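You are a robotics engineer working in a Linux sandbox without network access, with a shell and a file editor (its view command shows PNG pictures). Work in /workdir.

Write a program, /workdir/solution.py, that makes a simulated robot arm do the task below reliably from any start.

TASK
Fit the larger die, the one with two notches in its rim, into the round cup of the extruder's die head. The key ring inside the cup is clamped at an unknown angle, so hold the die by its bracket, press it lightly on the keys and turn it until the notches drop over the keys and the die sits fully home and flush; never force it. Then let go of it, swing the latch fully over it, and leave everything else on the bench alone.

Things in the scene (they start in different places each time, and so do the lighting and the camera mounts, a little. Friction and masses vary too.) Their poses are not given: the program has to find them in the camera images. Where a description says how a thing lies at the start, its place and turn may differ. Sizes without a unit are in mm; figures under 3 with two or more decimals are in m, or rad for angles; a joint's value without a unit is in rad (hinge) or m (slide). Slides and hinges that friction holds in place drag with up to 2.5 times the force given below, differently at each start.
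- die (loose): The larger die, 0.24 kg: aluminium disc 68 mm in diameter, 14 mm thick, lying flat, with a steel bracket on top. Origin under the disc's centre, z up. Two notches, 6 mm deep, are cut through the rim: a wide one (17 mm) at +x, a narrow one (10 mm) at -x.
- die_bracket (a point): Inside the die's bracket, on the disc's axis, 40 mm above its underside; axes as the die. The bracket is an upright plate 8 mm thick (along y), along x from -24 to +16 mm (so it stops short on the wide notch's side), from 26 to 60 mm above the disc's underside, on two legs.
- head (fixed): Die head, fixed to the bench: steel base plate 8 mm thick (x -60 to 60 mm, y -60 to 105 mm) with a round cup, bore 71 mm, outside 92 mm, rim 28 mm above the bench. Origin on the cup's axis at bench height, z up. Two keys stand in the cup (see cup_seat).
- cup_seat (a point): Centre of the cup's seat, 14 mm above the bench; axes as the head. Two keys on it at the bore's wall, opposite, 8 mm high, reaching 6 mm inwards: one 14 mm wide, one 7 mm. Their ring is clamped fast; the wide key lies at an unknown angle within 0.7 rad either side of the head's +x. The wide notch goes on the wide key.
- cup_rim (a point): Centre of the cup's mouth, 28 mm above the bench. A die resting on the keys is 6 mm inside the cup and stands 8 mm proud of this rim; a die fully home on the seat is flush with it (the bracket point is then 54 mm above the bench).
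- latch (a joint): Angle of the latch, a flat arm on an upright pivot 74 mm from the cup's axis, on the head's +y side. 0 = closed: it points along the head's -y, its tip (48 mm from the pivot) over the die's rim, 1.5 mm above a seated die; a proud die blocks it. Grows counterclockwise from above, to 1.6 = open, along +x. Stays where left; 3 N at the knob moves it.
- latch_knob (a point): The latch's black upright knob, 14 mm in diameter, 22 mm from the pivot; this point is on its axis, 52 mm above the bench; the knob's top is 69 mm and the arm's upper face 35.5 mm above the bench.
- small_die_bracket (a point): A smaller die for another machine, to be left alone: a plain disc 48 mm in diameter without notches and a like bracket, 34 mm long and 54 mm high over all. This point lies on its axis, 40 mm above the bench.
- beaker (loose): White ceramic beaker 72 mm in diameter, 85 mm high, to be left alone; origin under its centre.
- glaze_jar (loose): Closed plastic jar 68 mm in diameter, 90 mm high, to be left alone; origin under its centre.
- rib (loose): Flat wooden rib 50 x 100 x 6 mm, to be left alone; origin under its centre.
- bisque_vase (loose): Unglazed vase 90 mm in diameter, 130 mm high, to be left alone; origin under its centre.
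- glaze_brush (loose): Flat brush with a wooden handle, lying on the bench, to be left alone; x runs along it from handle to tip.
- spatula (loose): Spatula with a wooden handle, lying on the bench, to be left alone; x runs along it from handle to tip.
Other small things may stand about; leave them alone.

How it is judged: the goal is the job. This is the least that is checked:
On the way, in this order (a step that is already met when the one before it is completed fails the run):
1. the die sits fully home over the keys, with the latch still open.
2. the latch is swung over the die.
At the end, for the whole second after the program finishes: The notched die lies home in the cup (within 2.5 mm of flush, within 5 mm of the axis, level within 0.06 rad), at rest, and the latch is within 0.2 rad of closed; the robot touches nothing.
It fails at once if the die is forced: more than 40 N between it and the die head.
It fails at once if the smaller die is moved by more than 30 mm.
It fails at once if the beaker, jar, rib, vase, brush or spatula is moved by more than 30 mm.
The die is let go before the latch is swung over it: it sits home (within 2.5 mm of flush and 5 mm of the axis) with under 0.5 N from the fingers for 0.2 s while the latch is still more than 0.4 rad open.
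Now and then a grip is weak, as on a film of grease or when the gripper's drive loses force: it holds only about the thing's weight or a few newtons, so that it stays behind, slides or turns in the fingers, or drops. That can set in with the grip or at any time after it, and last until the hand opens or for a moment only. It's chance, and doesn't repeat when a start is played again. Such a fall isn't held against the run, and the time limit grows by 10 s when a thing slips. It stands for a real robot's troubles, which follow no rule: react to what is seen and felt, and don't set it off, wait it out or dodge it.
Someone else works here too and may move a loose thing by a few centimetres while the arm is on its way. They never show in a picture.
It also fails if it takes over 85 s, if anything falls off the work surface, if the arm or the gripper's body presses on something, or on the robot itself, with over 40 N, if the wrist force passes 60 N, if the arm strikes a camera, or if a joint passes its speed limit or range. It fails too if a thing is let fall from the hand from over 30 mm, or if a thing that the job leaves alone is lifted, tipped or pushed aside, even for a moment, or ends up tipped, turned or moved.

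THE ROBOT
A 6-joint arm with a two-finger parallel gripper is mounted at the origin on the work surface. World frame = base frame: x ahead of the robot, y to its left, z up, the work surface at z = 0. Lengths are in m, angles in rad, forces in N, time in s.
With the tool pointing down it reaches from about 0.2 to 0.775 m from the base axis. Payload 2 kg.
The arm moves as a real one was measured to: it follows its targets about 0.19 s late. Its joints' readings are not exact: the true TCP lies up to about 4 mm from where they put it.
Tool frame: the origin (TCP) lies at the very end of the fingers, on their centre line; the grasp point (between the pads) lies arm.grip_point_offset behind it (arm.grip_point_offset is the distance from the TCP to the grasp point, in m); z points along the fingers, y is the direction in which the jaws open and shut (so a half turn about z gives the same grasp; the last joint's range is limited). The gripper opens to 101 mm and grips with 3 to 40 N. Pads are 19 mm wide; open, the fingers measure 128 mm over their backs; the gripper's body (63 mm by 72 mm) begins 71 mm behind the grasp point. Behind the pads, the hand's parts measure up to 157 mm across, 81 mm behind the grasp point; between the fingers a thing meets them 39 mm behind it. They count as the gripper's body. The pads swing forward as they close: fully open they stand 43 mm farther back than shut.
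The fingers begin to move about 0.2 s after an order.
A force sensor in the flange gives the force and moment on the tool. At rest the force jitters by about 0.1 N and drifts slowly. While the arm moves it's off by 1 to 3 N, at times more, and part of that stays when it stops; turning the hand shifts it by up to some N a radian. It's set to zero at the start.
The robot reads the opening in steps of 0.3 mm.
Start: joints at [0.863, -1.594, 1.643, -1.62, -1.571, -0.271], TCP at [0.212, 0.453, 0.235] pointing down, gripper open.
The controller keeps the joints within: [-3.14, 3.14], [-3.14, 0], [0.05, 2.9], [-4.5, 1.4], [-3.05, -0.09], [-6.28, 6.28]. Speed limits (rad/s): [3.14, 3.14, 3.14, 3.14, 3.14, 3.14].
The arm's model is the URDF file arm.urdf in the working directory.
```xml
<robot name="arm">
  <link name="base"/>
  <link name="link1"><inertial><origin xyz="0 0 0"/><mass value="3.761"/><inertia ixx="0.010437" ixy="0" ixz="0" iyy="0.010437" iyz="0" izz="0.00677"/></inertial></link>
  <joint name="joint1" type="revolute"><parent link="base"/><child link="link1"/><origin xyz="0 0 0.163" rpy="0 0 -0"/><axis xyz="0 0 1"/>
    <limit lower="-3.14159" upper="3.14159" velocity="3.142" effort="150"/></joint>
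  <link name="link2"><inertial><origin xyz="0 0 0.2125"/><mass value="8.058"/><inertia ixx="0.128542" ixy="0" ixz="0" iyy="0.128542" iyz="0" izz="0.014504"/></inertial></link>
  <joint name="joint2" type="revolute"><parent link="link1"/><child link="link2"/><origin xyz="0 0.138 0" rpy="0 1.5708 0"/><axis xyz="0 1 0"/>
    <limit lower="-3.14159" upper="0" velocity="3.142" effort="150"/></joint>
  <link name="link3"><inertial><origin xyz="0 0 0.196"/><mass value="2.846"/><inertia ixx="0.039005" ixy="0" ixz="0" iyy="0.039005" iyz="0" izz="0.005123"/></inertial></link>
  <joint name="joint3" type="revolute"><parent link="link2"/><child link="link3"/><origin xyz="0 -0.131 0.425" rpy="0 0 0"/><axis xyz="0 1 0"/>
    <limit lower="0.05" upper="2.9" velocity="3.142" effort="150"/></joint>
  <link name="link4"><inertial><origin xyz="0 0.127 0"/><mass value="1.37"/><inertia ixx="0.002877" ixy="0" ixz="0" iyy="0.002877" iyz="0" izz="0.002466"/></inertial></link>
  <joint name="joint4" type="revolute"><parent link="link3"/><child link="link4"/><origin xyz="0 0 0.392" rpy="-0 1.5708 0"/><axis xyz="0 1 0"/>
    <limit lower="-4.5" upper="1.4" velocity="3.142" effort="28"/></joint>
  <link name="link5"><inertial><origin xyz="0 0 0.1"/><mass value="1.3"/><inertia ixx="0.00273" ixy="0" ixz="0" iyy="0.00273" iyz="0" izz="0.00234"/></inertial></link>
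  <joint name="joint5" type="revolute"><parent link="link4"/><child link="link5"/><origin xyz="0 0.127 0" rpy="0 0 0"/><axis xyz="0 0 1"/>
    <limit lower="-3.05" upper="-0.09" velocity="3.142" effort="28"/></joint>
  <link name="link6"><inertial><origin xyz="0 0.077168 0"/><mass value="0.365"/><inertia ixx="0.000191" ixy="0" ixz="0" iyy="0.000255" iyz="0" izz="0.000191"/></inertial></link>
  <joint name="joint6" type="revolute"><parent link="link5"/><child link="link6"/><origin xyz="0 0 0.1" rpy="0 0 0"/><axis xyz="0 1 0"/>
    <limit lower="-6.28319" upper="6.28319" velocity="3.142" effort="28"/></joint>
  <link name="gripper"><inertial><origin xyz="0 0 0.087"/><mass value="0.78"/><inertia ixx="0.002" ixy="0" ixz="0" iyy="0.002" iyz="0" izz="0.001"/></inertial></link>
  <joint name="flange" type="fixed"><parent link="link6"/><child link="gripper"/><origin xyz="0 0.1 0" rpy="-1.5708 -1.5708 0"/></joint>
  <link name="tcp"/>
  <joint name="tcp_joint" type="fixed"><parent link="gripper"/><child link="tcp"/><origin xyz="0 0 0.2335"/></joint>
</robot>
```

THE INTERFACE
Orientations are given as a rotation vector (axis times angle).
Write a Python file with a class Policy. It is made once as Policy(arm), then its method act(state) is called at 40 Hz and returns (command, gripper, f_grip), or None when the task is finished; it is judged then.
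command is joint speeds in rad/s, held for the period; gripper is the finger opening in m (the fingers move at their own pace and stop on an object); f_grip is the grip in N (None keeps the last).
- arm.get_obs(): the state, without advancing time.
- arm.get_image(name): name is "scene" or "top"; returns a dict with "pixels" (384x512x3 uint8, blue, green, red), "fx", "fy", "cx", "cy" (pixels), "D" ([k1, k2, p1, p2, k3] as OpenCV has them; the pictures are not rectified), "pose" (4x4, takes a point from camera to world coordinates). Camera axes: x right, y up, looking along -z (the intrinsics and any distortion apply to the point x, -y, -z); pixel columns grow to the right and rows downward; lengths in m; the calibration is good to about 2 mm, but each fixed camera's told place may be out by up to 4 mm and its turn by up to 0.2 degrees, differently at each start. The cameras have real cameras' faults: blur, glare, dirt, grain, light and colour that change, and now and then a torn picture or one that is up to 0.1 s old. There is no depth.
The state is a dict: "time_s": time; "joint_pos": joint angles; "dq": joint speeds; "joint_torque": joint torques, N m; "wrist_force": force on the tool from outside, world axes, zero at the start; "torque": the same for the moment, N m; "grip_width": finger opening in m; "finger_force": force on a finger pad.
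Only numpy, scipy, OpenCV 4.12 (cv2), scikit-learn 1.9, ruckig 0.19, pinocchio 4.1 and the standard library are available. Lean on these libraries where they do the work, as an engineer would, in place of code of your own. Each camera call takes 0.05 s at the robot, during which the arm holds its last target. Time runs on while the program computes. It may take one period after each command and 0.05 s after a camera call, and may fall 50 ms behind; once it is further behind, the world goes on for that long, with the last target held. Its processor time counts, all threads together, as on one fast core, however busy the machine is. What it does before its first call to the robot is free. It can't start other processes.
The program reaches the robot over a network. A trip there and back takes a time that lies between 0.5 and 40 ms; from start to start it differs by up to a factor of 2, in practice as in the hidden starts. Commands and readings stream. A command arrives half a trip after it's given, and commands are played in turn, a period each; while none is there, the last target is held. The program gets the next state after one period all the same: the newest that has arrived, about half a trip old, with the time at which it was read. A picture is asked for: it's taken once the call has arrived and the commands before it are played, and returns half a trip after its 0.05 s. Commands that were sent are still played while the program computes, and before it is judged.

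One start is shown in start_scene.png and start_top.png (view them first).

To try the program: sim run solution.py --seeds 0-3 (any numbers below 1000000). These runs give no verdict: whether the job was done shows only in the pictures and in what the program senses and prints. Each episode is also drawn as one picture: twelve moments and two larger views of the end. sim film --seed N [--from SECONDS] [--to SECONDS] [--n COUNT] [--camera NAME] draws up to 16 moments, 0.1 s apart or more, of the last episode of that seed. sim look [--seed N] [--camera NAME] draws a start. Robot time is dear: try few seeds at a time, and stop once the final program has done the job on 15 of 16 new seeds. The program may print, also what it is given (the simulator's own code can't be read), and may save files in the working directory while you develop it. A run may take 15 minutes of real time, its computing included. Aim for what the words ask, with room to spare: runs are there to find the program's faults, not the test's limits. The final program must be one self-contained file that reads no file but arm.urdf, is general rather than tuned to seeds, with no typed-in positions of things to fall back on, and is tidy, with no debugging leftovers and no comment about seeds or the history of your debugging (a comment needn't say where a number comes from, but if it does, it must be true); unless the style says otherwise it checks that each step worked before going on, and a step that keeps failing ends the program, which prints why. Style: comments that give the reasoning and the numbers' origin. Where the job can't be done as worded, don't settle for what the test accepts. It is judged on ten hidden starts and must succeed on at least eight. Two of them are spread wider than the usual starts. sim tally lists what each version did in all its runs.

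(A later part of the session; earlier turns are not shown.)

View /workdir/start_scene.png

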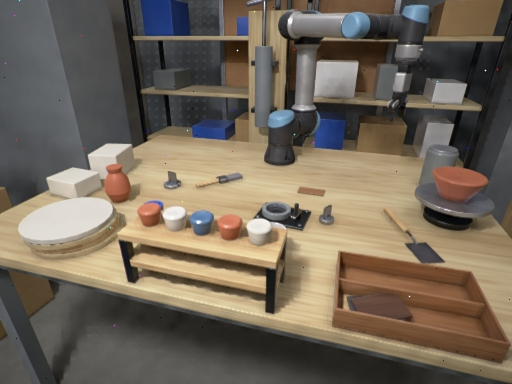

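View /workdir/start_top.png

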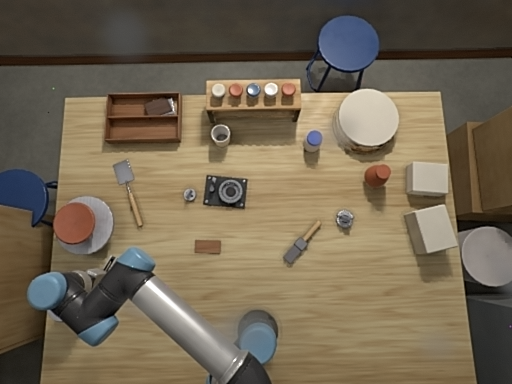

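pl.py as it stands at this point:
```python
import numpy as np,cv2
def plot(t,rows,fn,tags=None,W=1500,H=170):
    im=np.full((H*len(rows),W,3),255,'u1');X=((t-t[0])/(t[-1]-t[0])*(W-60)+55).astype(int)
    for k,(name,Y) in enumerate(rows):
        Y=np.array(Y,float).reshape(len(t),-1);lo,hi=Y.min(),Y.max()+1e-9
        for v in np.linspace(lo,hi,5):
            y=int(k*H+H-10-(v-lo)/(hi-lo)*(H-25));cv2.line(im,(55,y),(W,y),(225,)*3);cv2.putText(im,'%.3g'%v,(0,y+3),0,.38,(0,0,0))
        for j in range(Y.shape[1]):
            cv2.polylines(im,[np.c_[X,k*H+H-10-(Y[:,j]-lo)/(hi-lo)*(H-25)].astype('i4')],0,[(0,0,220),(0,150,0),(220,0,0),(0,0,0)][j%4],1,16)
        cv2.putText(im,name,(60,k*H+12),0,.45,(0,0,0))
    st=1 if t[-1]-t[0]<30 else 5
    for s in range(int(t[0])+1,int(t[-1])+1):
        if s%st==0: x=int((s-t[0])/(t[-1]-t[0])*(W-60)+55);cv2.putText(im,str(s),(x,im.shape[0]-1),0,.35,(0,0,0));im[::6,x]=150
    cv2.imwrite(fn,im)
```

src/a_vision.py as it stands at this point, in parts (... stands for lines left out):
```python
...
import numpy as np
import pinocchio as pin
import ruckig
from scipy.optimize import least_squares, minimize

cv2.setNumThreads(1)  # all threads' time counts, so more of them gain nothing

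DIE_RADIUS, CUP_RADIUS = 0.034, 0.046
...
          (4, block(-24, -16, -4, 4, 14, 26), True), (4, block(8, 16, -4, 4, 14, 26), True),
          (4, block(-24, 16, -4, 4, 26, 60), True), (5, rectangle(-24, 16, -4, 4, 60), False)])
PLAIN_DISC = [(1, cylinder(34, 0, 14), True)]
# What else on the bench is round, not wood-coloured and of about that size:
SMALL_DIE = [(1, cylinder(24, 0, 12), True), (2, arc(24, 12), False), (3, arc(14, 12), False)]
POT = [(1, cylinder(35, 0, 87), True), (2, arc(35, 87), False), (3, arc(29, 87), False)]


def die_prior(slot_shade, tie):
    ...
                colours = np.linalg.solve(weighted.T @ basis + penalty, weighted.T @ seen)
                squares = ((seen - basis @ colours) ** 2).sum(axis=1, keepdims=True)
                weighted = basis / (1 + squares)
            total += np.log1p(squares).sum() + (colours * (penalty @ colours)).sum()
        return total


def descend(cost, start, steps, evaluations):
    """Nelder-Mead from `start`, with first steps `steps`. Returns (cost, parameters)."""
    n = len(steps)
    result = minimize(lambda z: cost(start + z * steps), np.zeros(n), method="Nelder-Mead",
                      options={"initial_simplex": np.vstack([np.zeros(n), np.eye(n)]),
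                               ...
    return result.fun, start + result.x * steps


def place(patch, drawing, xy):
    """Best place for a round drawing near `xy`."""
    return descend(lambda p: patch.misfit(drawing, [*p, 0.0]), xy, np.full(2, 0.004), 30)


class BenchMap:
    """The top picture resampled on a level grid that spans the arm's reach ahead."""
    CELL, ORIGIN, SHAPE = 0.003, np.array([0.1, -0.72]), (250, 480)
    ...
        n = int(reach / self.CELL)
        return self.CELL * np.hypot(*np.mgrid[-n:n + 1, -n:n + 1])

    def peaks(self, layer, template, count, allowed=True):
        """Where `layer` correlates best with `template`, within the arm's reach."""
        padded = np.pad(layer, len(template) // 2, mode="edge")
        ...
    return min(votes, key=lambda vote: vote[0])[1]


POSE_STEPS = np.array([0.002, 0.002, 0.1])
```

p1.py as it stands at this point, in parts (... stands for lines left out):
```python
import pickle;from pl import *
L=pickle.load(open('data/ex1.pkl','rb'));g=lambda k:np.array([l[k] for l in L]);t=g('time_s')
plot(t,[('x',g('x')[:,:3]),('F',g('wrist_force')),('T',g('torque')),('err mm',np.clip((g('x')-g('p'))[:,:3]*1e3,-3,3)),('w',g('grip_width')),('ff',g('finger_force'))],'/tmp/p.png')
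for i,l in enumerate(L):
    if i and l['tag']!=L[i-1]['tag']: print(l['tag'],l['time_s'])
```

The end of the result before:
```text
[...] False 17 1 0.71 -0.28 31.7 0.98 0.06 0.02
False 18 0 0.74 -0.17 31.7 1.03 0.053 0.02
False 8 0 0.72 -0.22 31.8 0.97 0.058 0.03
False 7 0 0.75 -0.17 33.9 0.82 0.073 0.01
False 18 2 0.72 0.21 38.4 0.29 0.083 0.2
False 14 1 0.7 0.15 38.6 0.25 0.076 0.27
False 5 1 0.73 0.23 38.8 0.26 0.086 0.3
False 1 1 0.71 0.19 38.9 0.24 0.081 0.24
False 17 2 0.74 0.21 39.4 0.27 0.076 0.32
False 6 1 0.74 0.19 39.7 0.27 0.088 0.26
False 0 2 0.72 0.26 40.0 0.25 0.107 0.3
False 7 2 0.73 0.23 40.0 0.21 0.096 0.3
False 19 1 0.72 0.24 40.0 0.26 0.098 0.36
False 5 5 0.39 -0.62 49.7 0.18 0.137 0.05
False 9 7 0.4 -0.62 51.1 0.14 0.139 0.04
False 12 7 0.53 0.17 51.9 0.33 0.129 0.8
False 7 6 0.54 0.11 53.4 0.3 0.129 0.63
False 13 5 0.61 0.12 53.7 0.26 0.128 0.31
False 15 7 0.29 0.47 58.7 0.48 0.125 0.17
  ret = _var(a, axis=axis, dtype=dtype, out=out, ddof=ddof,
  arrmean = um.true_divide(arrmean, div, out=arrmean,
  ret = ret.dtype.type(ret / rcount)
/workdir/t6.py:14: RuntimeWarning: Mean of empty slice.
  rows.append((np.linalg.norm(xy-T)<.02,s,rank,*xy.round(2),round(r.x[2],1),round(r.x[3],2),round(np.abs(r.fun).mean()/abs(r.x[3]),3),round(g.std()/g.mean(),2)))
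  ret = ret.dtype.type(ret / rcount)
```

```bash
cd /workdir; python - <<'E'
t=open('src/a_vision.py').read()
t=t.replace('''# What else on the bench is round, not wood-coloured and of about that size:
SMALL_DIE = [(1, cylinder(24, 0, 12), True), (2, arc(24, 12), False), (3, arc(14, 12), False)]
POT = [(1, cylinder(35, 0, 87), True), (2, arc(35, 87), False), (3, arc(29, 87), False)]
''','''NOTHING = [(1, np.zeros((3, 3)), False)]
''')
t=t.replace("import least_squares, minimize\n","import least_squares, minimize\nfrom scipy.special import ndtr\n")
a=t.index("def place(");b=t.index("class BenchMap");t=t[:a]+t[b:]
t=t.replace('''colours * (penalty @ colours)).sum()
        return total
''','''colours * (penalty @ colours)).sum()
        return total

    def explained(self, drawing, pose):
        """The share of the bare background's misfit that the drawing takes away."""
        return 1 - self.misfit(drawing, pose) / self.misfit(NOTHING, pose)
''')
t=t[:t.index("    def peaks(")]+'''    def peaks(self, layer, template, count):
        """Where `layer` correlates best with `template`, within the arm's reach."""
        template = cv2.GaussianBlur(template.astype(np.float32), (0, 0), 1.3)
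        padded = np.pad(layer, len(template) // 2, mode="edge")
        score = cv2.matchTemplate(padded, template, cv2.TM_CCOEFF_NORMED)
        reach = np.linalg.norm(self.xy, axis=2)
        is_peak = (score == cv2.dilate(score, np.ones((21, 21)))) & (reach > 0.2) & (reach < 0.775)
        return self.xy[is_peak][np.argsort(-score[is_peak])[:count]]

    def blob(self, xy):
        """Fit a blurred disc to the blueness. Returns its centre and radius, the misfit as
        a share of its contrast, and how much the brightness varies inside it."""
        near = np.linalg.norm(self.xy - xy, axis=2) < 0.058
        points, blue = self.xy[near], self.blue[near]

        def residuals(p):
            inside = ndtr((p[2] - np.linalg.norm(points - p[:2], axis=1)) / 0.005)
            return p[3] * inside + p[4] - blue
        fit = least_squares(residuals, [*xy, 0.03, 0.2, 0], x_scale=[1, 1, 1, 20, 20],
                            loss="soft_l1", f_scale=0.03, max_nfev=15)
        grey = self.grey[near][np.linalg.norm(points - xy, axis=1) < 0.022]
        return (fit.x[:2], fit.x[2], np.abs(fit.fun).mean() / max(fit.x[3], 1e-6),
                grey.std() / max(grey.mean(), 1.0))

    def room(self, ignore):
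        """Distance from each cell to the nearest thing that isn't wood-coloured, the cells
        `ignore` apart. A tall thing looks bigger than its footprint, which is the safe side."""
        taken = ((np.abs(self.blue) > 0.07) & ~ignore).astype(np.uint8)
        taken = cv2.morphologyEx(taken, cv2.MORPH_OPEN, np.ones((5, 5)))  # not the wood's grain
        return self.CELL * cv2.distanceTransform(1 - taken, cv2.DIST_L2, 5)


Head = namedtuple("Head", "xy yaw latch")


def plate_distance(head, xy):
    """Distance from points to the head's base plate."""
    local = (np.asarray(xy) - head.xy) @ rot_z(head.yaw)[:2, :2]
    return np.linalg.norm(local - np.clip(local, [-0.06, -0.06], [0.06, 0.105]), axis=-1)


def find_head(top):
    """The head's pose and the latch's angle, or None."""
    bench = BenchMap(top, RIM_Z)
    radii = bench.radii(0.055)
    long_end = np.array([[x, y, 0] for x in np.linspace(-0.055, 0.055, 12) for y in (0.07, 0.1)])
    fits, latch = [], 1.3
    # From above the cup is a bright ring round a dark hole; the plate's long end gives the turn.
    for xy in bench.peaks(bench.grey, (radii > 0.020) & (radii < CUP_RADIUS), 2):
        yaw = max(np.arange(-np.pi, np.pi, 0.05),
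                  key=lambda a: bench.at(bench.blue, xy + (long_end @ rot_z(a).T)[:, :2]).mean())
        patch = Patch(top, [*(xy + 0.022 * unit(yaw + np.pi / 2)), 0.01], 30)
        fits.append((patch.explained(head_drawing(latch), [*xy, yaw]), np.r_[xy, yaw], patch))
    _, pose, patch = max(fits, key=lambda fit: fit[0])
    for steps, tries in ((POSE_STEPS / 1.5, np.arange(-13, 4) * 0.1),
                         (POSE_STEPS / 4, np.arange(-3, 4) * 0.03)):
        drawing = head_drawing(latch)
        _, pose = descend(lambda p: patch.misfit(drawing, p), pose, steps, 40)
        latch = min(latch + tries, key=lambda a: patch.misfit(head_drawing(a), pose))
    if patch.explained(head_drawing(latch), pose) < 0.5:  # 0.7 to 0.87 in sample pictures
        return None
    return Head(pose[:2], pose[2], latch)


def spot_die(top):
    """Where the larger die lies in the open, or None.

    In sample pictures its blob's radius was 31-35 mm, the smaller die's under 27 mm and the
    beaker's over 38 mm. The jar's lid is as big as the die but plain (0.03 against 0.15)."""
    bench = BenchMap(top, 0.014)
    blobs = [bench.blob(xy) for xy in bench.peaks(bench.blue, bench.radii(0.05) < DIE_RADIUS, 6)]
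    dies = [(abs(radius - 0.033) + 0.05 * misfit, xy) for xy, radius, misfit, texture in blobs
            if 0.0285 < radius < 0.037 and misfit < 0.16 and texture > 0.07]
    return min(dies, key=lambda die: die[0])[1] if dies else None


def spot_fallen_die(top, before, near):
    """Where the picture has changed most since `before`, close to the point `near`. This
    also finds a die that lies against the head or another grey thing."""
    now, then = BenchMap(top, 0.014), BenchMap(before, 0.014)
    shade = np.log((now.grey + 8) / (then.grey + 8))
    shade -= cv2.GaussianBlur(shade, (0, 0), 12)  # the light drifts and the arm's shadow moves
    change = np.minimum(np.abs(shade), 0.3) + np.clip(now.blue - then.blue, 0, 0.3)
    change = cv2.filter2D(change, -1, (now.radii(0.04) < DIE_RADIUS).astype(np.float32))
    change[np.linalg.norm(now.xy - near, axis=2) > 0.07] = 0
    return now.xy.reshape(-1, 2)[np.argmax(change)]


def fit_die(top, scene, xy, backdrop=None):
    """The (x, y, yaw) of the die that lies near `xy`."""
    patch = Patch(top, [*xy, 0.02], 14, backdrop)
    _, xy = descend(lambda p: patch.misfit(PLAIN_DISC, [*p, 0.0]), xy, np.full(2, 0.004), 35)
    yaw = min(np.arange(0, 2 * np.pi, np.pi / 18), key=lambda a: patch.misfit(DIE, [*xy, a]))

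    # Only the notches' widths and the bracket's 4 mm offset tell the die's ends apart, so
    # both cameras vote. They may disagree by their calibration errors, but pay for more.
    side = Patch(scene, [*xy, 0.028], 19)
    spread = np.array([0.005, 0.005, 0.1])
    votes = []
    for half_turn in (0, np.pi):
        cost, pose = descend(lambda p: patch.misfit(DIE, p), np.r_[xy, yaw + half_turn],
                             POSE_STEPS, 70)
        side_cost, _ = descend(lambda p: side.misfit(DIE, p)
                               + 4 * np.sum(((p - pose) / spread) ** 2), pose, spread, 70)
        votes.append((cost + side_cost, pose))
    return min(votes, key=lambda vote: vote[0])[1]


def has_moved(before, now, die):
    """Whether the die has left its place between two pictures of the scene camera."""
    def grey(picture, radius):
        return cv2.GaussianBlur(picture.crop([*die[:2], 0.028], radius)[0].mean(axis=2), (0, 0), 0.7)
    score = cv2.matchTemplate(grey(now, 18), grey(before, 10), cv2.TM_CCOEFF_NORMED)
    return score[7:10, 7:10].max() < max(score.max(), 0.8)
'''
t=t.replace("def descend(","POSE_STEPS = np.array([0.002, 0.002, 0.1])\n\n\ndef descend(")
open('src/a_vision.py','w').write(t)
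E
cat > src/b_arm.py <<'E'


# --------------------------------------------------------------------------- arm

DT = 0.025
SETTLE = 0.45      # the arm has caught up with its target after this long (measured)
GRIP_FORCE = 40.0
WRIST_LEVER = 0.345  # wrist moment per newton of side force on the held die (measured)


class Mishap(Exception):
    """Something didn't feel as it should: put it right and try again."""


class Arm:
    """Servo for a tool that points down. A pose is (x, y, z, yaw) of the TCP; the jaws open
    across the direction `yaw`."""

    def __init__(self):
        self.model = pin.buildModelFromUrdf("arm.urdf")
        self.data = self.model.createData()
        self.tcp = self.model.getFrameId("tcp")
        self.joints = self.target = None
        self.opening = 0.1

    def kinematics(self, q):
        jacobian = pin.computeFrameJacobian(self.model, self.data, q, self.tcp,
                                            pin.LOCAL_WORLD_ALIGNED)
        return pin.updateFramePlacement(self.model, self.data, self.tcp), jacobian

    def sense(self, state):
        q = state["joint_pos"]
        frame, jacobian = self.kinematics(q)
        yaw = np.arctan2(frame.rotation[1, 0], frame.rotation[0, 0])
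        self.wrist = np.r_[state["wrist_force"], state["torque"]]
        if self.joints is None:
            self.joints, self.target = np.array(q), np.r_[frame.translation, yaw]
            self.wrist_mean = self.wrist
        self.pose = np.r_[frame.translation, nearest(yaw, self.target[3])]
        self.width, self.squeeze = state["grip_width"], state["finger_force"]
        # Two senses of touch. The joint torques, less gravity, give the load on the tool to
        # about 0.2 N, but only in slow motion. The wrist sensor's zero wanders by several
        # newtons, but its sudden changes mean a bump at any speed.
        gravity = pin.computeGeneralizedGravity(self.model, self.data, q)
        self.load = np.linalg.solve(jacobian.T, gravity - state["joint_torque"])
        self.jolt = self.wrist - self.wrist_mean
        self.wrist_mean = self.wrist_mean + 0.1 * self.jolt

    def solve(self, pose, q, iterations):
        """Joint angles for a pose, by Newton steps from `q`."""
        down = rot_z(pose[3]) * [1, -1, -1]
        for _ in range(iterations):
            frame, jacobian = self.kinematics(q)
            step = np.linalg.solve(jacobian, np.r_[pose[:3] - frame.translation,
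                                                   pin.log3(down @ frame.rotation.T)])
            q = q + step / max(1.0, np.abs(step).max() / 0.5)
        return q

    def command(self):
        speeds = (self.solve(self.target, self.joints, 2) - self.joints) / DT
        speeds /= max(1.0, np.abs(speeds).max() / 2.7)  # the limit is 3.14 rad/s
        self.joints = self.joints + speeds * DT
        return speeds, self.opening, GRIP_FORCE

    def hides(self, pose, point, eye):
        """Whether the arm, in `pose`, would stand between `eye` and a die at `point`."""
        frame, _ = self.kinematics(self.solve(pose, self.joints, 10))
        spine = np.array([joint.translation for joint in self.data.oMi] + [frame.translation])
        body = np.linspace(spine[:-1], spine[1:], 8).reshape(-1, 3)
        sight = (eye - point) / np.linalg.norm(eye - point)
        # The links are up to 0.06 m in radius and lie up to 0.07 m off the joints' line.
        return np.linalg.norm(np.cross(body - point, sight), axis=1).min() < 0.15

    def turn_to(self, yaw, period):
        """The equivalent of `yaw` that is quickest to reach. Within 4.5 rad of zero the last
        joint stays inside its range anywhere on the bench."""
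        limit = 4.5 - period / 2
        return nearest(yaw, np.clip(self.target[3], -limit, limit), period)

    def halt(self):
        """Take the target back to where the arm is: it runs a quarter of a second ahead."""
        self.target = self.pose.copy()

    def check_bump(self):
        if np.linalg.norm(self.jolt[:3]) > 15 or np.linalg.norm(self.jolt[3:5]) > 8 * WRIST_LEVER:
            self.halt()
            raise Mishap("bumped into something")

    def wait(self, seconds):
        for _ in range(round(seconds / DT)):
            yield

    def move(self, xy=None, z=None, yaw=None, speed=0.45, watch=None):
        """A straight, smooth move. `watch` is called at each step and may raise."""
        goal = self.target.copy()
        for index, value in ((slice(2), xy), (2, z), (3, yaw)):
            if value is not None:
                goal[index] = value
        task = ruckig.InputParameter(4)
        task.current_position, task.target_position = list(self.target), list(goal)
        task.max_velocity = [speed] * 3 + [2.0]
        task.max_acceleration = [1.0] * 3 + [6.0]
        task.max_jerk = [8.0] * 3 + [40.0]
        task.synchronization = ruckig.Synchronization.Phase
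        path = ruckig.Trajectory(4)
        ruckig.Ruckig(4).calculate(task, path)
        for t in np.arange(DT, path.duration + DT, DT):
            self.target = np.array(path.at_time(min(t, path.duration))[0])
            yield
            if watch:
                watch()

    def lower(self, floor, speed, free_load=0.0, limit=2.0):
        """Go down towards the height `floor`. Returns True, and stops, on meeting `limit`
        newtons more than `free_load`. The arm's lag adds about 1.5 N per mm/s to that."""
        rate, lag = 0.0, 0.3
        while lag > 0:
            rate = min(speed, rate + 0.06 * DT)  # a gentle start doesn't feel like a contact
            self.target[2] = max(floor, self.target[2] - rate * DT)
            lag -= DT * (self.target[2] <= floor)
            yield
            if self.load[2] - free_load > limit and self.jolt[2] > limit / 3:
                self.target[2] = self.pose[2]
                return True
            self.check_bump()
        return False

    def fingers(self, opening):
        """Open or shut, and wait until the fingers have stopped."""
        self.opening = opening
        yield from self.wait(0.35)  # they start 0.2 s late
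        for _ in range(15):
            width = self.width
            yield from self.wait(0.075)
            if abs(self.width - width) < 0.0004:
                return
E
cat > src/c_task.py <<'E'


# -------------------------------------------------------------------------- task

GRIP_Z = 0.030     # TCP above the die's underside: the pads then cover the bracket's plate
JAWS_OPEN = 0.045  # 18 mm of play on each side, yet the fingers stay over the disc
TAP_Z = 0.020      # die's underside when tapping: 8 mm below the rim, 12 mm above the plate
TAP_RADIUS = DIE_RADIUS + CUP_RADIUS
STANDOFF = 0.015   # covers the camera's and the arm's errors and an off-centre grip
KEY_RANGE = 0.80   # the key's 0.7 rad, the window's 0.05 and the error in the head's turn
PRESS = 4.5        # N on the keys, the die's own 2.4 N included
TURN_RATE = 0.3    # the notches fit over 0.09 rad (3 mm at 32 mm), which takes 12 readings
TWIST_STOP = 0.35  # N m; friction on the keys gives at most half of it


class Policy:
    def __init__(self, robot):
        self.robot, self.arm = robot, Arm()
        self.program = self.run()

    def act(self, state):
        self.time = state["time_s"]
        self.arm.sense(state)
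        try:
            next(self.program)
        except StopIteration:
            return None
        return self.arm.command()

    def say(self, text):
        print(f"{self.time:5.1f} s  {text}")

    def run(self):
        try:
            yield from self.survey()
            yield from self.bring_die_to_cup()
            yield from self.seat_and_latch()
            self.say("done: the die is home and latched")
        except (Failure, Mishap) as why:
            self.say(f"giving up: {why}")
            yield from self.arm.wait(SETTLE)

    # ------------------------------------------------------------------ looking

    def picture(self, name):
        return Picture([self.robot.get_image(name) for _ in range(3)])

    def survey(self):
        arm = self.arm
        for attempt in range(3):
            top = self.picture("top")
            self.head, spot = find_head(top), spot_die(top)
            if self.head is not None and spot is not None:
                break
            # The arm may be hiding something: swing it further aside.
            yield from arm.move(xy=rot_z(0.3)[:2, :2] @ arm.target[:2] * 0.85, z=0.3)
            yield from arm.wait(SETTLE)
        else:
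            raise Failure("can't see the " + ("die head" if self.head is None else "larger die"))
        self.first_top, self.scene = top, self.picture("scene")
        self.die = fit_die(top, self.scene, spot)
        self.bench = BenchMap(top, 0.01)
        self.room = self.bench.room((np.linalg.norm(self.bench.xy - spot, axis=2) < 0.055)
                                    | (plate_distance(self.head, self.bench.xy) < 0.015))
        self.free_spot = None  # a place known to be clear, to put the die down on
        self.say(f"die at {self.die.round(3)}, cup at {self.head.xy.round(3)}, "
                 f"head turned {self.head.yaw:.2f}, latch at {self.head.latch:.2f}")

    def look_again(self, near, fallen=False):
        """Step out of the top camera's way and find the die anew, close to `near`."""
        arm = self.arm
        yield from arm.fingers(JAWS_OPEN)
        yield from arm.move(z=max(arm.target[2], 0.17))  # above the tallest thing, the vase
        places = [near + reach * unit(a) for reach in (0.15, 0.22, 0.3, 0.4)
                  for a in np.arange(0, 2 * np.pi, np.pi / 6)]
        # Keep to the part of the bench where the loose things are: the rest is furnished.
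        places = [xy for xy in places if 0.3 < np.linalg.norm(xy) < 0.7 and abs(xy[1]) < 0.45
                  and xy[0] > 0.15]
        aside = next((xy for xy in places if not arm.hides(
            np.r_[xy, arm.target[2:]], np.r_[near, 0.0], self.first_top.position)), places[-1])
        yield from arm.move(xy=aside, watch=arm.check_bump)
        yield from arm.wait(SETTLE)
        for _ in range(2):
            top, self.scene = self.picture("top"), self.picture("scene")
            spot = spot_die(top)
            if spot is not None and np.linalg.norm(spot - near) < 0.2:
                self.die = fit_die(top, self.scene, spot)
                break
            if fallen:
                spot = spot_fallen_die(top, self.first_top, near)
                self.die = fit_die(top, self.scene, spot, self.first_top)
                break
            yield
        else:
            raise Failure("can't find the die again")
        self.say(f"die now at {self.die.round(3)}")

    # ------------------------------------------------------------------ holding

    def gripped(self):
        """The 8 mm bracket reads about 7 mm between the soft pads."""
        return 0.005 < self.arm.width < 0.0095

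    def support(self):
        """The upward force on the held die from whatever it touches."""
        return self.arm.load[2] - self.hanging_load

    def hanging(self):
        return self.gripped() and self.support() < 1.2  # half its weight

    def check_grip(self):
        if not self.gripped():
            raise Mishap("the die has left the fingers")

    def watch_carry(self):
        self.arm.check_bump()
        self.check_grip()

    def check_hanging(self):
        """To be called with the arm at rest, or nearly."""
        for _ in range(12):
            if self.hanging():
                return
            yield
        raise Mishap("the die's weight has gone")

    def ground(self, xy):
        """Rough height of what a die at `xy` would be lying on."""
        if np.linalg.norm(xy - self.head.xy) < CUP_RADIUS:
            return RIM_Z
        return np.interp(plate_distance(self.head, xy), [0, DIE_RADIUS], [0.008, 0])

    def grip(self, ground):
        """With open jaws round or over the bracket of a die lying at height `ground`, go
        down and take hold."""
        arm = self.arm
        if arm.target[2] < ground + GRIP_Z:
            yield from arm.move(z=ground + GRIP_Z)
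        elif (yield from arm.lower(ground + GRIP_Z, 0.02, limit=4.0)):
            raise Mishap("the fingers came down on something")
        yield from arm.fingers(0.0)
        if not self.gripped():
            raise Mishap(f"the jaws closed to {1000 * arm.width:.0f} mm, not on the bracket")
        self.grip_z = arm.pose[2] - ground  # the arm's own error in height cancels out

    def grip_and_lift(self, ground):
        arm = self.arm
        for _ in range(3):
            yield from self.grip(ground)
            yield from arm.move(z=arm.target[2] + 0.010)
            yield from arm.wait(0.65)
            if self.gripped() and arm.load[2] < -1.6:  # it weighs 2.4 N
                self.hanging_load = arm.load[2]
                return
            self.say("the die stayed behind: gripping again")
            yield from arm.fingers(JAWS_OPEN)
        raise Mishap("can't lift the die")

    def pick(self):
        """Pick the die up from where it was last seen."""
        arm = self.arm
        arm.opening = JAWS_OPEN
        for looks in range(3):
            ground = self.ground(self.die[:2])
            yield from arm.move(xy=self.die[:2], z=ground + 0.11, watch=arm.check_bump,
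                                yaw=arm.turn_to(self.die[2], np.pi))
            yield from arm.wait(0.25)
            # The arm now hides the die from above, but the scene camera still sees it.
            if looks == 2 or not has_moved(self.scene, self.picture("scene"), self.die):
                break
            self.say("the die seems to have been moved")
            yield from self.look_again(self.die[:2])
        self.half_turn = nearest(0.0, self.die[2] - arm.target[3], np.pi)  # die's yaw less tool's
        yield from arm.move(z=ground + 0.068, watch=arm.check_bump)  # the bracket's top is at 60 mm
        yield from arm.wait(0.15)
        yield from self.grip_and_lift(ground)

    def carry(self, goal, yaw):
        """Take the die to above `goal`. It goes low and round the other things if there is
        room, so that a fall would be short and on to the bare bench; else over them."""
        arm = self.arm
        start = arm.target[:2].copy()

        def clearance(via):
            line = np.vstack([np.linspace(start, via, 20), np.linspace(via, goal, 20)])
            hub = self.head.xy + PIVOT_Y * unit(self.head.yaw + np.pi / 2)
            ends = np.minimum(np.linalg.norm(line - start, axis=1), np.linalg.norm(line - goal, axis=1))
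            things = self.bench.at(self.room, line) + 0.015 * (ends < 0.03)
            return min(things.min(), np.linalg.norm(line - hub, axis=1).min() - 0.03,
                       np.linalg.norm(line - self.head.xy, axis=1).min() - 0.025) - DIE_RADIUS

        def cost(via):
            length = np.linalg.norm(via - start) + np.linalg.norm(goal - via)
            return length + 0.05 * (via is not goal) - 10 * min(clearance(via), 0.025)
        middle = (start + goal) / 2
        vias = [middle + [x, y] for x in np.linspace(-0.2, 0.12, 9) for y in (-0.08, 0, 0.08)]
        via = min([goal] + [v for v in vias if 0.25 < np.linalg.norm(v) < 0.72], key=cost)
        low = clearance(via) > 0.012
        yield from arm.move(z=self.grip_z + (0.042 if low else 0.105), watch=self.check_grip)
        if low and via is not goal:
            yield from arm.move(xy=via, yaw=(arm.target[3] + yaw) / 2, speed=0.3,
                                watch=self.watch_carry)
        yield from arm.move(xy=goal, yaw=yaw, speed=0.3, watch=self.watch_carry)
        yield from arm.move(z=self.grip_z + 0.036, watch=self.watch_carry)
        yield from arm.wait(0.3)

    def level_grip(self):
        """A die that has slipped may hang askew: stand it on the bench and grip it afresh."""
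        arm = self.arm
        yield from self.carry(self.free_spot, arm.target[3])
        if not (yield from arm.lower(self.grip_z - 0.015, 0.02, self.hanging_load)):
            raise Mishap("the die never met the bench")
        yield from arm.fingers(JAWS_OPEN)
        yield from self.grip_and_lift(0.0)

    def bring_die_to_cup(self):
        """Ends with the die in the cup's mouth. Each mishap is put right according to where
        the die then is: still in the fingers or not, hanging or standing on something."""
        arm = self.arm
        for attempt in range(6):
            try:
                if attempt == 0:
                    yield from self.pick()
                    self.free_spot = arm.target[:2].copy()
                else:
                    yield from self.recover(lost_at)
                yield from self.locate_cup()
                yield from self.enter_cup()
                return
            except Mishap as why:
                self.say(why)
                lost_at = arm.pose[:2].copy()
                arm.halt()
                yield from arm.wait(SETTLE + 0.2)
        raise Failure("the die keeps going astray on the way to the cup")

    def recover(self, lost_at):
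        arm = self.arm
        if self.free_spot is None:  # the first pick failed
            yield from self.look_again(self.die[:2])
            yield from self.pick()
            self.free_spot = arm.target[:2].copy()
        elif not self.gripped():
            yield from self.look_again(lost_at, fallen=True)
            yield from self.pick()
            xy = self.die[:2]
            if min(self.bench.at(self.room, xy), plate_distance(self.head, xy)) < 0.045:
                yield from self.level_grip()  # it may have been leaning on something
        else:
            if not self.hanging():
                yield from arm.fingers(JAWS_OPEN)
                yield from self.grip_and_lift(self.ground(arm.pose[:2]))
            yield from self.level_grip()

    # ---------------------------------------------------------- finding the cup

    def tap_directions(self):
        """Two bearings from the cup's axis, ideally a right angle apart, with the most room
        for the die between them. The latch takes up the head's +y side."""
        here = self.arm.target[:2]
        options = []
        for span in (np.pi / 2, np.pi / 3):
            for first in self.head.yaw + np.arange(2.4, 2 * np.pi - span + 0.01, 0.1):
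                bearings = np.linspace(first, first + span, 7)
                points = self.head.xy + (TAP_RADIUS + STANDOFF) * unit(bearings).T
                room = min(self.bench.at(self.room, points).min() - DIE_RADIUS, 0.035)
                for a in (0, -1):
                    way = np.linalg.norm(points[a] - here) + np.linalg.norm(points, axis=1).max()
                    options.append((room + 0.03 * span - 0.03 * way, bearings[a], bearings[-1 - a]))
        return max(options)[1:]

    def tap(self, bearing):
        """Move in towards the cup until the die touches it. Returns the tool's pose there."""
        arm, out = self.arm, unit(bearing)
        yield from self.check_hanging()
        zero, start, contact = arm.wrist[3:5].copy(), arm.target[:2].copy(), None
        while (start - arm.target[:2]) @ out < 2.5 * STANDOFF:
            arm.target[:2] -= 0.012 * DT * out
            yield
            self.check_grip()
            # The wrist's moment is far quieter than its force (0.05 N against 0.5 N).
            moment = arm.wrist[3:5] - zero
            push = np.array([-moment[1], moment[0]]) @ out / WRIST_LEVER
            if push < 0.8:
                zero, contact = zero + 0.03 * moment, None
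            elif contact is None:
                # Pads and contact give by 0.1 mm a newton (measured).
                contact = arm.pose + np.r_[0.0001 * push * out, 0, 0]
            elif (contact - arm.pose)[:2] @ out > 0.0015:
                break  # a firm grip builds up 3 N within 0.4 mm
            if push > 3.0:
                arm.target[:2] = contact[:2] + 0.001 * out
                return contact
        yield from arm.move(xy=start)
        raise Mishap("the die gave way in the fingers instead of meeting the cup")

    def locate_cup(self):
        """Find the cup's axis and `offset`, the die's axis from the tool's along the bracket
        (the jaws centre it the other way). At each tap the two axes are TAP_RADIUS apart.
        The bracket is held 45 degrees or more off the line of the tap, which keeps the
        notches off the cup, and turned between two taps, which reveals the offset."""
        arm, cup = self.arm, self.head.xy
        first, last = self.tap_directions()
        sense = np.sign(last - first)
        yaw = nearest(first + sense * np.pi / 4,
                      np.clip(arm.target[3], -1.3, 1.3), np.pi)
        turned = yaw + sense * np.pi / 2
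        yield from self.carry(cup + (TAP_RADIUS + STANDOFF) * unit(first), yaw)
        if (yield from arm.lower(self.grip_z + TAP_Z, 0.018, self.hanging_load, limit=3.0)):
            raise Mishap("the die came down on something beside the cup")
        taps = [(yield from self.tap(first))]

        clear = taps[0][:2] + STANDOFF * unit(first)
        yield from arm.move(xy=clear, watch=self.check_grip)
        yield from arm.move(yaw=turned, watch=self.watch_carry)
        yield from arm.wait(0.3)
        taps.append((yield from self.tap(first)))

        # Two taps give the offset and the cup's place along the first bearing.
        cup, offset = self.fit_taps(taps)
        shift = offset * unit(turned)
        yield from arm.move(xy=taps[1][:2] + 0.020 * unit(first), watch=self.check_grip)
        middle, standoff = (first + last) / 2, TAP_RADIUS + 0.012
        yield from arm.move(xy=cup - shift + (standoff + 0.005) * unit(middle), watch=self.watch_carry)
        yield from arm.move(xy=cup - shift + standoff * unit(last), watch=self.watch_carry)
        yield from arm.wait(0.3)
        taps.append((yield from self.tap(last)))
        yield from arm.move(xy=taps[2][:2] + 0.005 * unit(last), watch=self.check_grip)

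        self.cup, self.offset = self.fit_taps(taps)
        self.say(f"cup felt {(1000 * (self.cup - self.head.xy)).round(1)} mm from where it was "
                 f"seen; die's axis {1000 * self.offset:.1f} mm off the tool's")
        if np.linalg.norm(self.cup - self.head.xy) > 0.016:
            raise Mishap("touch and sight disagree on where the cup is")

    def fit_taps(self, taps):
        def residuals(p):
            gaps = [np.linalg.norm(t[:2] + p[2] * unit(t[3]) - self.head.xy - p[:2]) for t in taps]
            return np.r_[np.array(gaps) - TAP_RADIUS, 0.01 * p]  # the picture settles the rest
        p = least_squares(residuals, np.zeros(3), x_scale=0.01, gtol=None).x
        return self.head.xy + p[:2], p[2]

    # ------------------------------------------------------------------ seating

    def over_cup(self, yaw):
        """Where the TCP must be, at this yaw, for the die to be on the cup's axis."""
        return self.cup - self.offset * unit(yaw)

    def height(self):
        return self.arm.pose[2] - self.grip_z

    def enter_cup(self):
        """Set the die down in the cup, turned to the nearer end of the keys' range."""
        arm = self.arm
        self.keys_yaw = arm.turn_to(self.head.yaw - self.half_turn, 2 * np.pi)
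        self.sense = 1 if arm.target[3] < self.keys_yaw else -1
        yaw = self.keys_yaw - self.sense * KEY_RANGE
        yield from arm.move(z=self.grip_z + RIM_Z + 0.008, watch=self.check_grip)
        yield from arm.wait(SETTLE)
        yield from self.check_hanging()
        yield from arm.move(xy=self.over_cup(yaw), yaw=yaw, speed=0.12, watch=self.watch_carry)
        yield from arm.wait(0.3)
        if not (yield from arm.lower(self.grip_z + KEYS_Z + 0.002, 0.010, self.hanging_load)):
            yield from arm.lower(self.grip_z + SEAT_Z - 0.003, 0.005, self.hanging_load)
        self.say(f"die set down {1000 * self.height():.1f} mm above the bench")
        if self.height() > (KEYS_Z + RIM_Z) / 2:
            raise Mishap("the die didn't enter the cup")

    def comply(self, yaw, press=None):
        """One step of holding the die in the cup: at this yaw, yielding to the wall and, if
        asked, bearing down with `press` newtons. With the arm's stiffness (5 to 13 N/mm,
        measured) these gains settle in about a second, which its lag allows."""
        arm = self.arm
        side = arm.load[:2]
        self.cup = self.cup + 0.0003 * DT * side * max(0.0, 1 - 1.5 / (np.linalg.norm(side) + 1e-9))
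        arm.target[:2], arm.target[3] = self.over_cup(yaw), yaw
        if press is not None:
            arm.target[2] += 0.00015 * DT * np.clip(self.support() - press, -8, 20)

    def bear_down(self):
        """Build up the light press. False if the die doesn't take it."""
        steady = 0
        for _ in range(80):
            self.comply(self.arm.target[3], PRESS)
            yield
            steady = steady + 1 if abs(self.support() - PRESS) < 1.2 else 0
            if steady > 6:
                return True
        return False

    def turn(self, end):
        """Turn the pressed die towards the yaw `end`. Returns what stopped it."""
        arm, rate, lag = self.arm, 0.0, 0.3
        while lag > 0:
            rate = min(TURN_RATE, rate + 1.0 * DT)
            step = np.clip(end - arm.target[3], -rate * DT, rate * DT)
            lag -= DT * (abs(step) < 1e-9)
            self.comply(arm.target[3] + step, PRESS)
            yield
            if not self.gripped() or self.arm.squeeze < GRIP_FORCE / 4:
                return "loose"
            if abs(arm.load[5]) > TWIST_STOP:
                return "blocked"
            if self.support() < 0.4 * PRESS:
                return "light"
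        return "end"

    def sink(self, yaw):
        """Follow the die down at this yaw until it bears firmly. Returns how far it went."""
        arm, top = self.arm, self.arm.pose[2]
        for step in range(160):
            # Yield to a key's flank as well as to the wall.
            if step > 12:
                yaw += 0.3 * DT * (arm.load[5] - np.clip(arm.load[5], -0.04, 0.04))
            self.comply(yaw)
            if step > 4:
                arm.target[2] -= 0.005 * DT
            yield
            if step > 12 and self.support() > PRESS + 1.5 or top - arm.pose[2] > 0.012:
                break
        arm.target[2] = arm.pose[2] - 0.0002
        return top - arm.pose[2]

    def keyed(self):
        """Whether a small twist is stopped both ways, as it is with the keys in the notches.
        Leaves the die midway between the stops."""
        arm, start, stops = self.arm, self.arm.pose[3], []
        for sense in (1, -1):
            while abs(arm.target[3] - start) < 0.16 or (arm.target[3] - start) * sense < 0:
                self.comply(arm.target[3] + sense * 0.08 * DT, PRESS)
                yield
                if -sense * arm.load[5] > TWIST_STOP:
                    stops.append(arm.pose[3])
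                    break
            arm.target[3] = arm.pose[3] - sense * 0.005
            if not stops:
                break
        yield from arm.move(yaw=np.mean(stops) if len(stops) == 2 else start)
        return len(stops) == 2

    def regrip_in_cup(self):
        """Let the die settle by its own weight, on the keys or the seat, and take it again."""
        yield from self.arm.fingers(0.03)
        yield from self.grip(KEYS_Z)

    def search(self):
        """Turn the die over the keys' range until it drops home. True if it did."""
        arm = self.arm
        end = self.keys_yaw + self.sense * KEY_RANGE
        for _ in range(8):
            stop = (yield from self.turn(end)) if (yield from self.bear_down()) else "soft"
            if stop == "end":
                return False
            if stop == "light":
                # The notches have just cleared the keys: go on to near the window's middle.
                drop = yield from self.sink(arm.pose[3] + self.sense * 0.03)
                self.say(f"the die dropped {1000 * drop:.1f} mm")
                if abs(drop - (KEYS_Z - SEAT_Z)) < 0.0015 and self.gripped():
                    return True
                if drop < 0.001:
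                    continue
            # The grip slipped, or the die fell in by itself: start from a fresh grip.
            self.say(f"turning stopped ({stop}): gripping again")
            arm.target[3] = arm.pose[3] - self.sense * 0.01
            yield from self.regrip_in_cup()
            if (yield from self.keyed()):
                return True
        raise Failure("the die keeps slipping or sticking in the cup")

    def seat_die(self):
        arm = self.arm
        if self.height() < (SEAT_Z + KEYS_Z) / 2 and (yield from self.keyed()):
            return  # it went straight in
        for attempt in range(4):
            if (yield from self.search()):
                return
            # Most likely the die's ends were mistaken for each other: try the other way round.
            self.say("no drop over the keys' range: trying the die the other way round")
            yield from self.regrip_in_cup()
            if abs(self.keys_yaw + self.sense * np.pi) > 4.0:
                self.sense *= -1
            self.keys_yaw += self.sense * np.pi
            yield from arm.move(z=arm.target[2] + 0.002)  # off the keys, but still in the bore
            for yaw in np.linspace(arm.target[3], self.keys_yaw - self.sense * KEY_RANGE, 7)[1:]:
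                yield from arm.move(xy=self.over_cup(yaw), yaw=yaw)
            yield from arm.wait(SETTLE)
            yield from arm.lower(self.grip_z + SEAT_Z - 0.003, 0.005, self.hanging_load)
        raise Failure("the notches never dropped over the keys")

    # ----------------------------------------------------------------- latching

    def knob_pose(self, angle):
        """(xy, yaw) of the knob and the latch's arm. The felt cup places the pivot."""
        yaw = self.head.yaw + angle - np.pi / 2
        return self.cup + PIVOT_Y * unit(self.head.yaw + np.pi / 2) + KNOB_ARM * unit(yaw), yaw

    def swing(self, angle, end):
        """Lead the caged knob from `angle` to `end`. Returns the angle the hand got to."""
        arm, rate, lag = self.arm, 0.0, SETTLE
        zero = arm.target[3] - angle
        while lag > 0:
            rate = min(0.7, rate + 2.0 * DT, 0.15 + 2 * abs(end - angle))
            step = np.clip(end - angle, -rate * DT, rate * DT)
            lag -= DT * (abs(step) < 1e-9)
            angle += step
            arm.target[:2], arm.target[3] = self.knob_pose(angle)[0], zero + angle
            yield
            if np.linalg.norm(arm.load[:2]) > 13:  # the latch drags with up to 7.5 N
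                arm.halt()
                break
        return arm.pose[3] - zero

    def close_latch(self, angle):
        """Cage the knob between the pads, which can't slip as a grip can, and turn the hand
        with the latch. False, with the latch open again, if the die blocks it."""
        arm = self.arm
        # The fingertips pass 10 mm above the latch's arm (35.5 mm); the knob's top is at 69 mm.
        bench_z = self.grip_z - GRIP_Z
        xy, yaw = self.knob_pose(angle)
        yield from arm.move(xy=xy, yaw=arm.turn_to(yaw, np.pi), watch=arm.check_bump)
        yield from arm.move(z=bench_z + 0.074, watch=arm.check_bump)
        yield from arm.wait(0.15)
        if (yield from arm.lower(bench_z + 0.046, 0.02, limit=4.0)):
            raise Failure("the fingers came down on the latch's knob")
        play = 0.003
        yield from arm.fingers(KNOB_WIDTH + play)
        # The hand leads the knob by half the play and by its own give under the drag.
        reached = yield from self.swing(angle, -(play / 2 + 0.001) / KNOB_ARM)
        closed = reached < 0.1
        if closed:
            yield from arm.move(xy=self.knob_pose(0.0)[0], yaw=arm.target[3] - reached)
            yield from arm.fingers(KNOB_WIDTH - 0.004)
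            if abs(arm.width - KNOB_WIDTH) > 0.003:
                raise Failure("the latch's knob isn't between the fingers")
        else:
            self.say(f"the latch is blocked at {reached:.2f} rad: opening it again")
            yield from self.swing(reached, angle)
        yield from arm.fingers(0.026)
        yield from arm.move(z=bench_z + 0.11)
        return closed

    def seat_and_latch(self):
        arm = self.arm
        for attempt in range(2):
            yield from self.seat_die()
            self.say("the die is home")
            yaw = arm.target[3]
            yield from arm.fingers(0.034)
            if arm.width < 0.03:
                raise Failure("the fingers won't open")
            yield from arm.move(z=0.10, watch=arm.check_bump)  # over the bracket and the knob
            if (yield from self.close_latch(self.head.latch)):
                yield from arm.wait(SETTLE)
                return
            yield from arm.move(xy=self.over_cup(yaw), yaw=yaw, watch=arm.check_bump)
            yield from self.grip(KEYS_Z)
            self.sense *= -1
        raise Failure("the die stands proud and blocks the latch")
E
cat > src/d_dev.py <<'E'

import pickle, os, time as _t
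_P = Policy
FAULT = None
class Policy(_P):
    def __init__(s, robot):
        super().__init__(robot); s.log=[]; s.id=int(_t.time()*1e6)%10**10; print('ID',s.id); s.pics=[]; s.f0=None
    def picture(s,name):
        fr=[s.robot.get_image(name) for _ in range(3)]; s.pics.append((s.time,name,fr)); return Picture(fr)
    def stack(s):
        g,o=s.program,[]
        while g is not None: o.append(g.gi_code.co_name); g=g.gi_yieldfrom
        return '/'.join(o[1:])
    def dump(s):
        pickle.dump(dict(log=s.log),open('logs/%d.pkl'%s.id,'wb'))
    def act(s, st):
        n=len(s.pics)
        r=super().act(st); a=s.arm
        s.log.append((st['time_s'],s.stack(),*a.target,*a.pose,*a.load,*a.wrist,a.width,a.squeeze))
        if r is None or len(s.log)%40==0: s.dump()
        if len(s.pics)>n: pickle.dump(s.pics,open('logs/%d.pics'%s.id,'wb'))
        if r is not None and FAULT: r=FAULT(s,r,st)
        return r
E
cat > go.sh <<'E'
#!/bin/bash
# usage: go.sh seeds [extra dev file]
cd /workdir; mkdir -p logs
cat src/a_vision.py src/b_arm.py src/c_task.py > solution.py
cat solution.py src/d_dev.py $2 > dev.py
sim run dev.py --seeds $1 > run.log; python - <<'P'
import re,os
t=open('run.log').read()
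for s,n in re.findall(r'seed (\d+): .*?ID (\d+)',t,re.S):
    for e in ('pkl','pics'):
        if os.path.exists(f'logs/{n}.{e}'): os.replace(f'logs/{n}.{e}',f'logs/r{s}.{e}')
P
grep -v -e '^    ID' -e 'printed:' run.log | sed 's/peaks (.*limit)/peaks/'
E
cat > p2.py <<'E'
import pickle,sys;from pl import *
L=pickle.load(open(f'logs/r{sys.argv[1]}.pkl','rb'))['log'];a,b=(float(x) for x in sys.argv[2:4]) if len(sys.argv)>2 else (0,200)
L=[l for l in L if a<=l[0]<=b];t=np.array([l[0] for l in L]);A=np.array([l[2:] for l in L])
plot(t,[('z',A[:,[2,6]]*1e3),('yaw',A[:,[3,7]]),('Fxy',np.clip(A[:,8:10],-15,15)),('Fz',np.clip(A[:,[10,16]],-8,30)),('Mz',np.clip(A[:,[13,19]],-1,1)),('Txy',A[:,17:19]),('w,squeeze',np.c_[np.minimum(A[:,20]*1e3,46),A[:,21]])],'/tmp/p.png',H=160)
last=None
for l in L:
    k='/'.join(l[1].split('/')[1:4])
    if k!=last: print('%.1f %s;'%(l[0],k),end=' ');last=k
E
chmod +x go.sh; ./go.sh 0; python p2.py 0
```

View /tmp/p.png

```text
seed 0: ran (43.33 s, 0.63 s of it while the program computed)
  peaks: {'wrist_N': 11.02, 'joint_speed': 0.63}
      0.0 s  die at [ 0.552 -0.339 -0.088], cup at [ 0.645 -0.1  ], head turned -0.29, latch at 1.49
     19.9 s  cup felt [-5.5 -0.6] mm from where it was seen; die's axis -4.2 mm off the tool's
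     24.1 s  die set down 22.0 mm above the bench
     31.3 s  the die dropped 7.7 mm
     31.3 s  the die is home
     42.0 s  done: the die is home and latched
seed 0 drawn, picture: /workdir/pics/film_23_0.png
1 run
0.0 pick/move; 3.5 pick/wait; 3.7 pick/move; 4.5 pick/wait; 4.7 pick/grip_and_lift/grip; 7.7 pick/grip_and_lift/move; 8.1 pick/grip_and_lift/wait; 8.7 locate_cup/carry/move; 10.6 locate_cup/carry/wait; 10.9 locate_cup/lower; 12.2 locate_cup/tap; 13.6 locate_cup/move; 15.2 locate_cup/wait; 15.6 locate_cup/tap; 16.6 locate_cup/move; 18.3 locate_cup/wait; 18.6 locate_cup/tap; 19.7 locate_cup/move; 19.9 enter_cup/move; 20.4 enter_cup/wait; 20.8 enter_cup/move; 21.6 enter_cup/wait; 21.9 enter_cup/lower; 24.1 seat_die/search/bear_down; 25.0 seat_die/search/turn; 29.4 seat_die/search/sink; 31.3 fingers/wait; 31.9 move; 32.5 close_latch/move; 33.7 close_latch/wait; 33.9 close_latch/lower; 35.8 close_latch/fingers/wait; 36.2 close_latch/swing; 39.5 close_latch/move; 40.0 close_latch/fingers/wait; 40.9 close_latch/move; 41.5 wait; 42.0 ;
```

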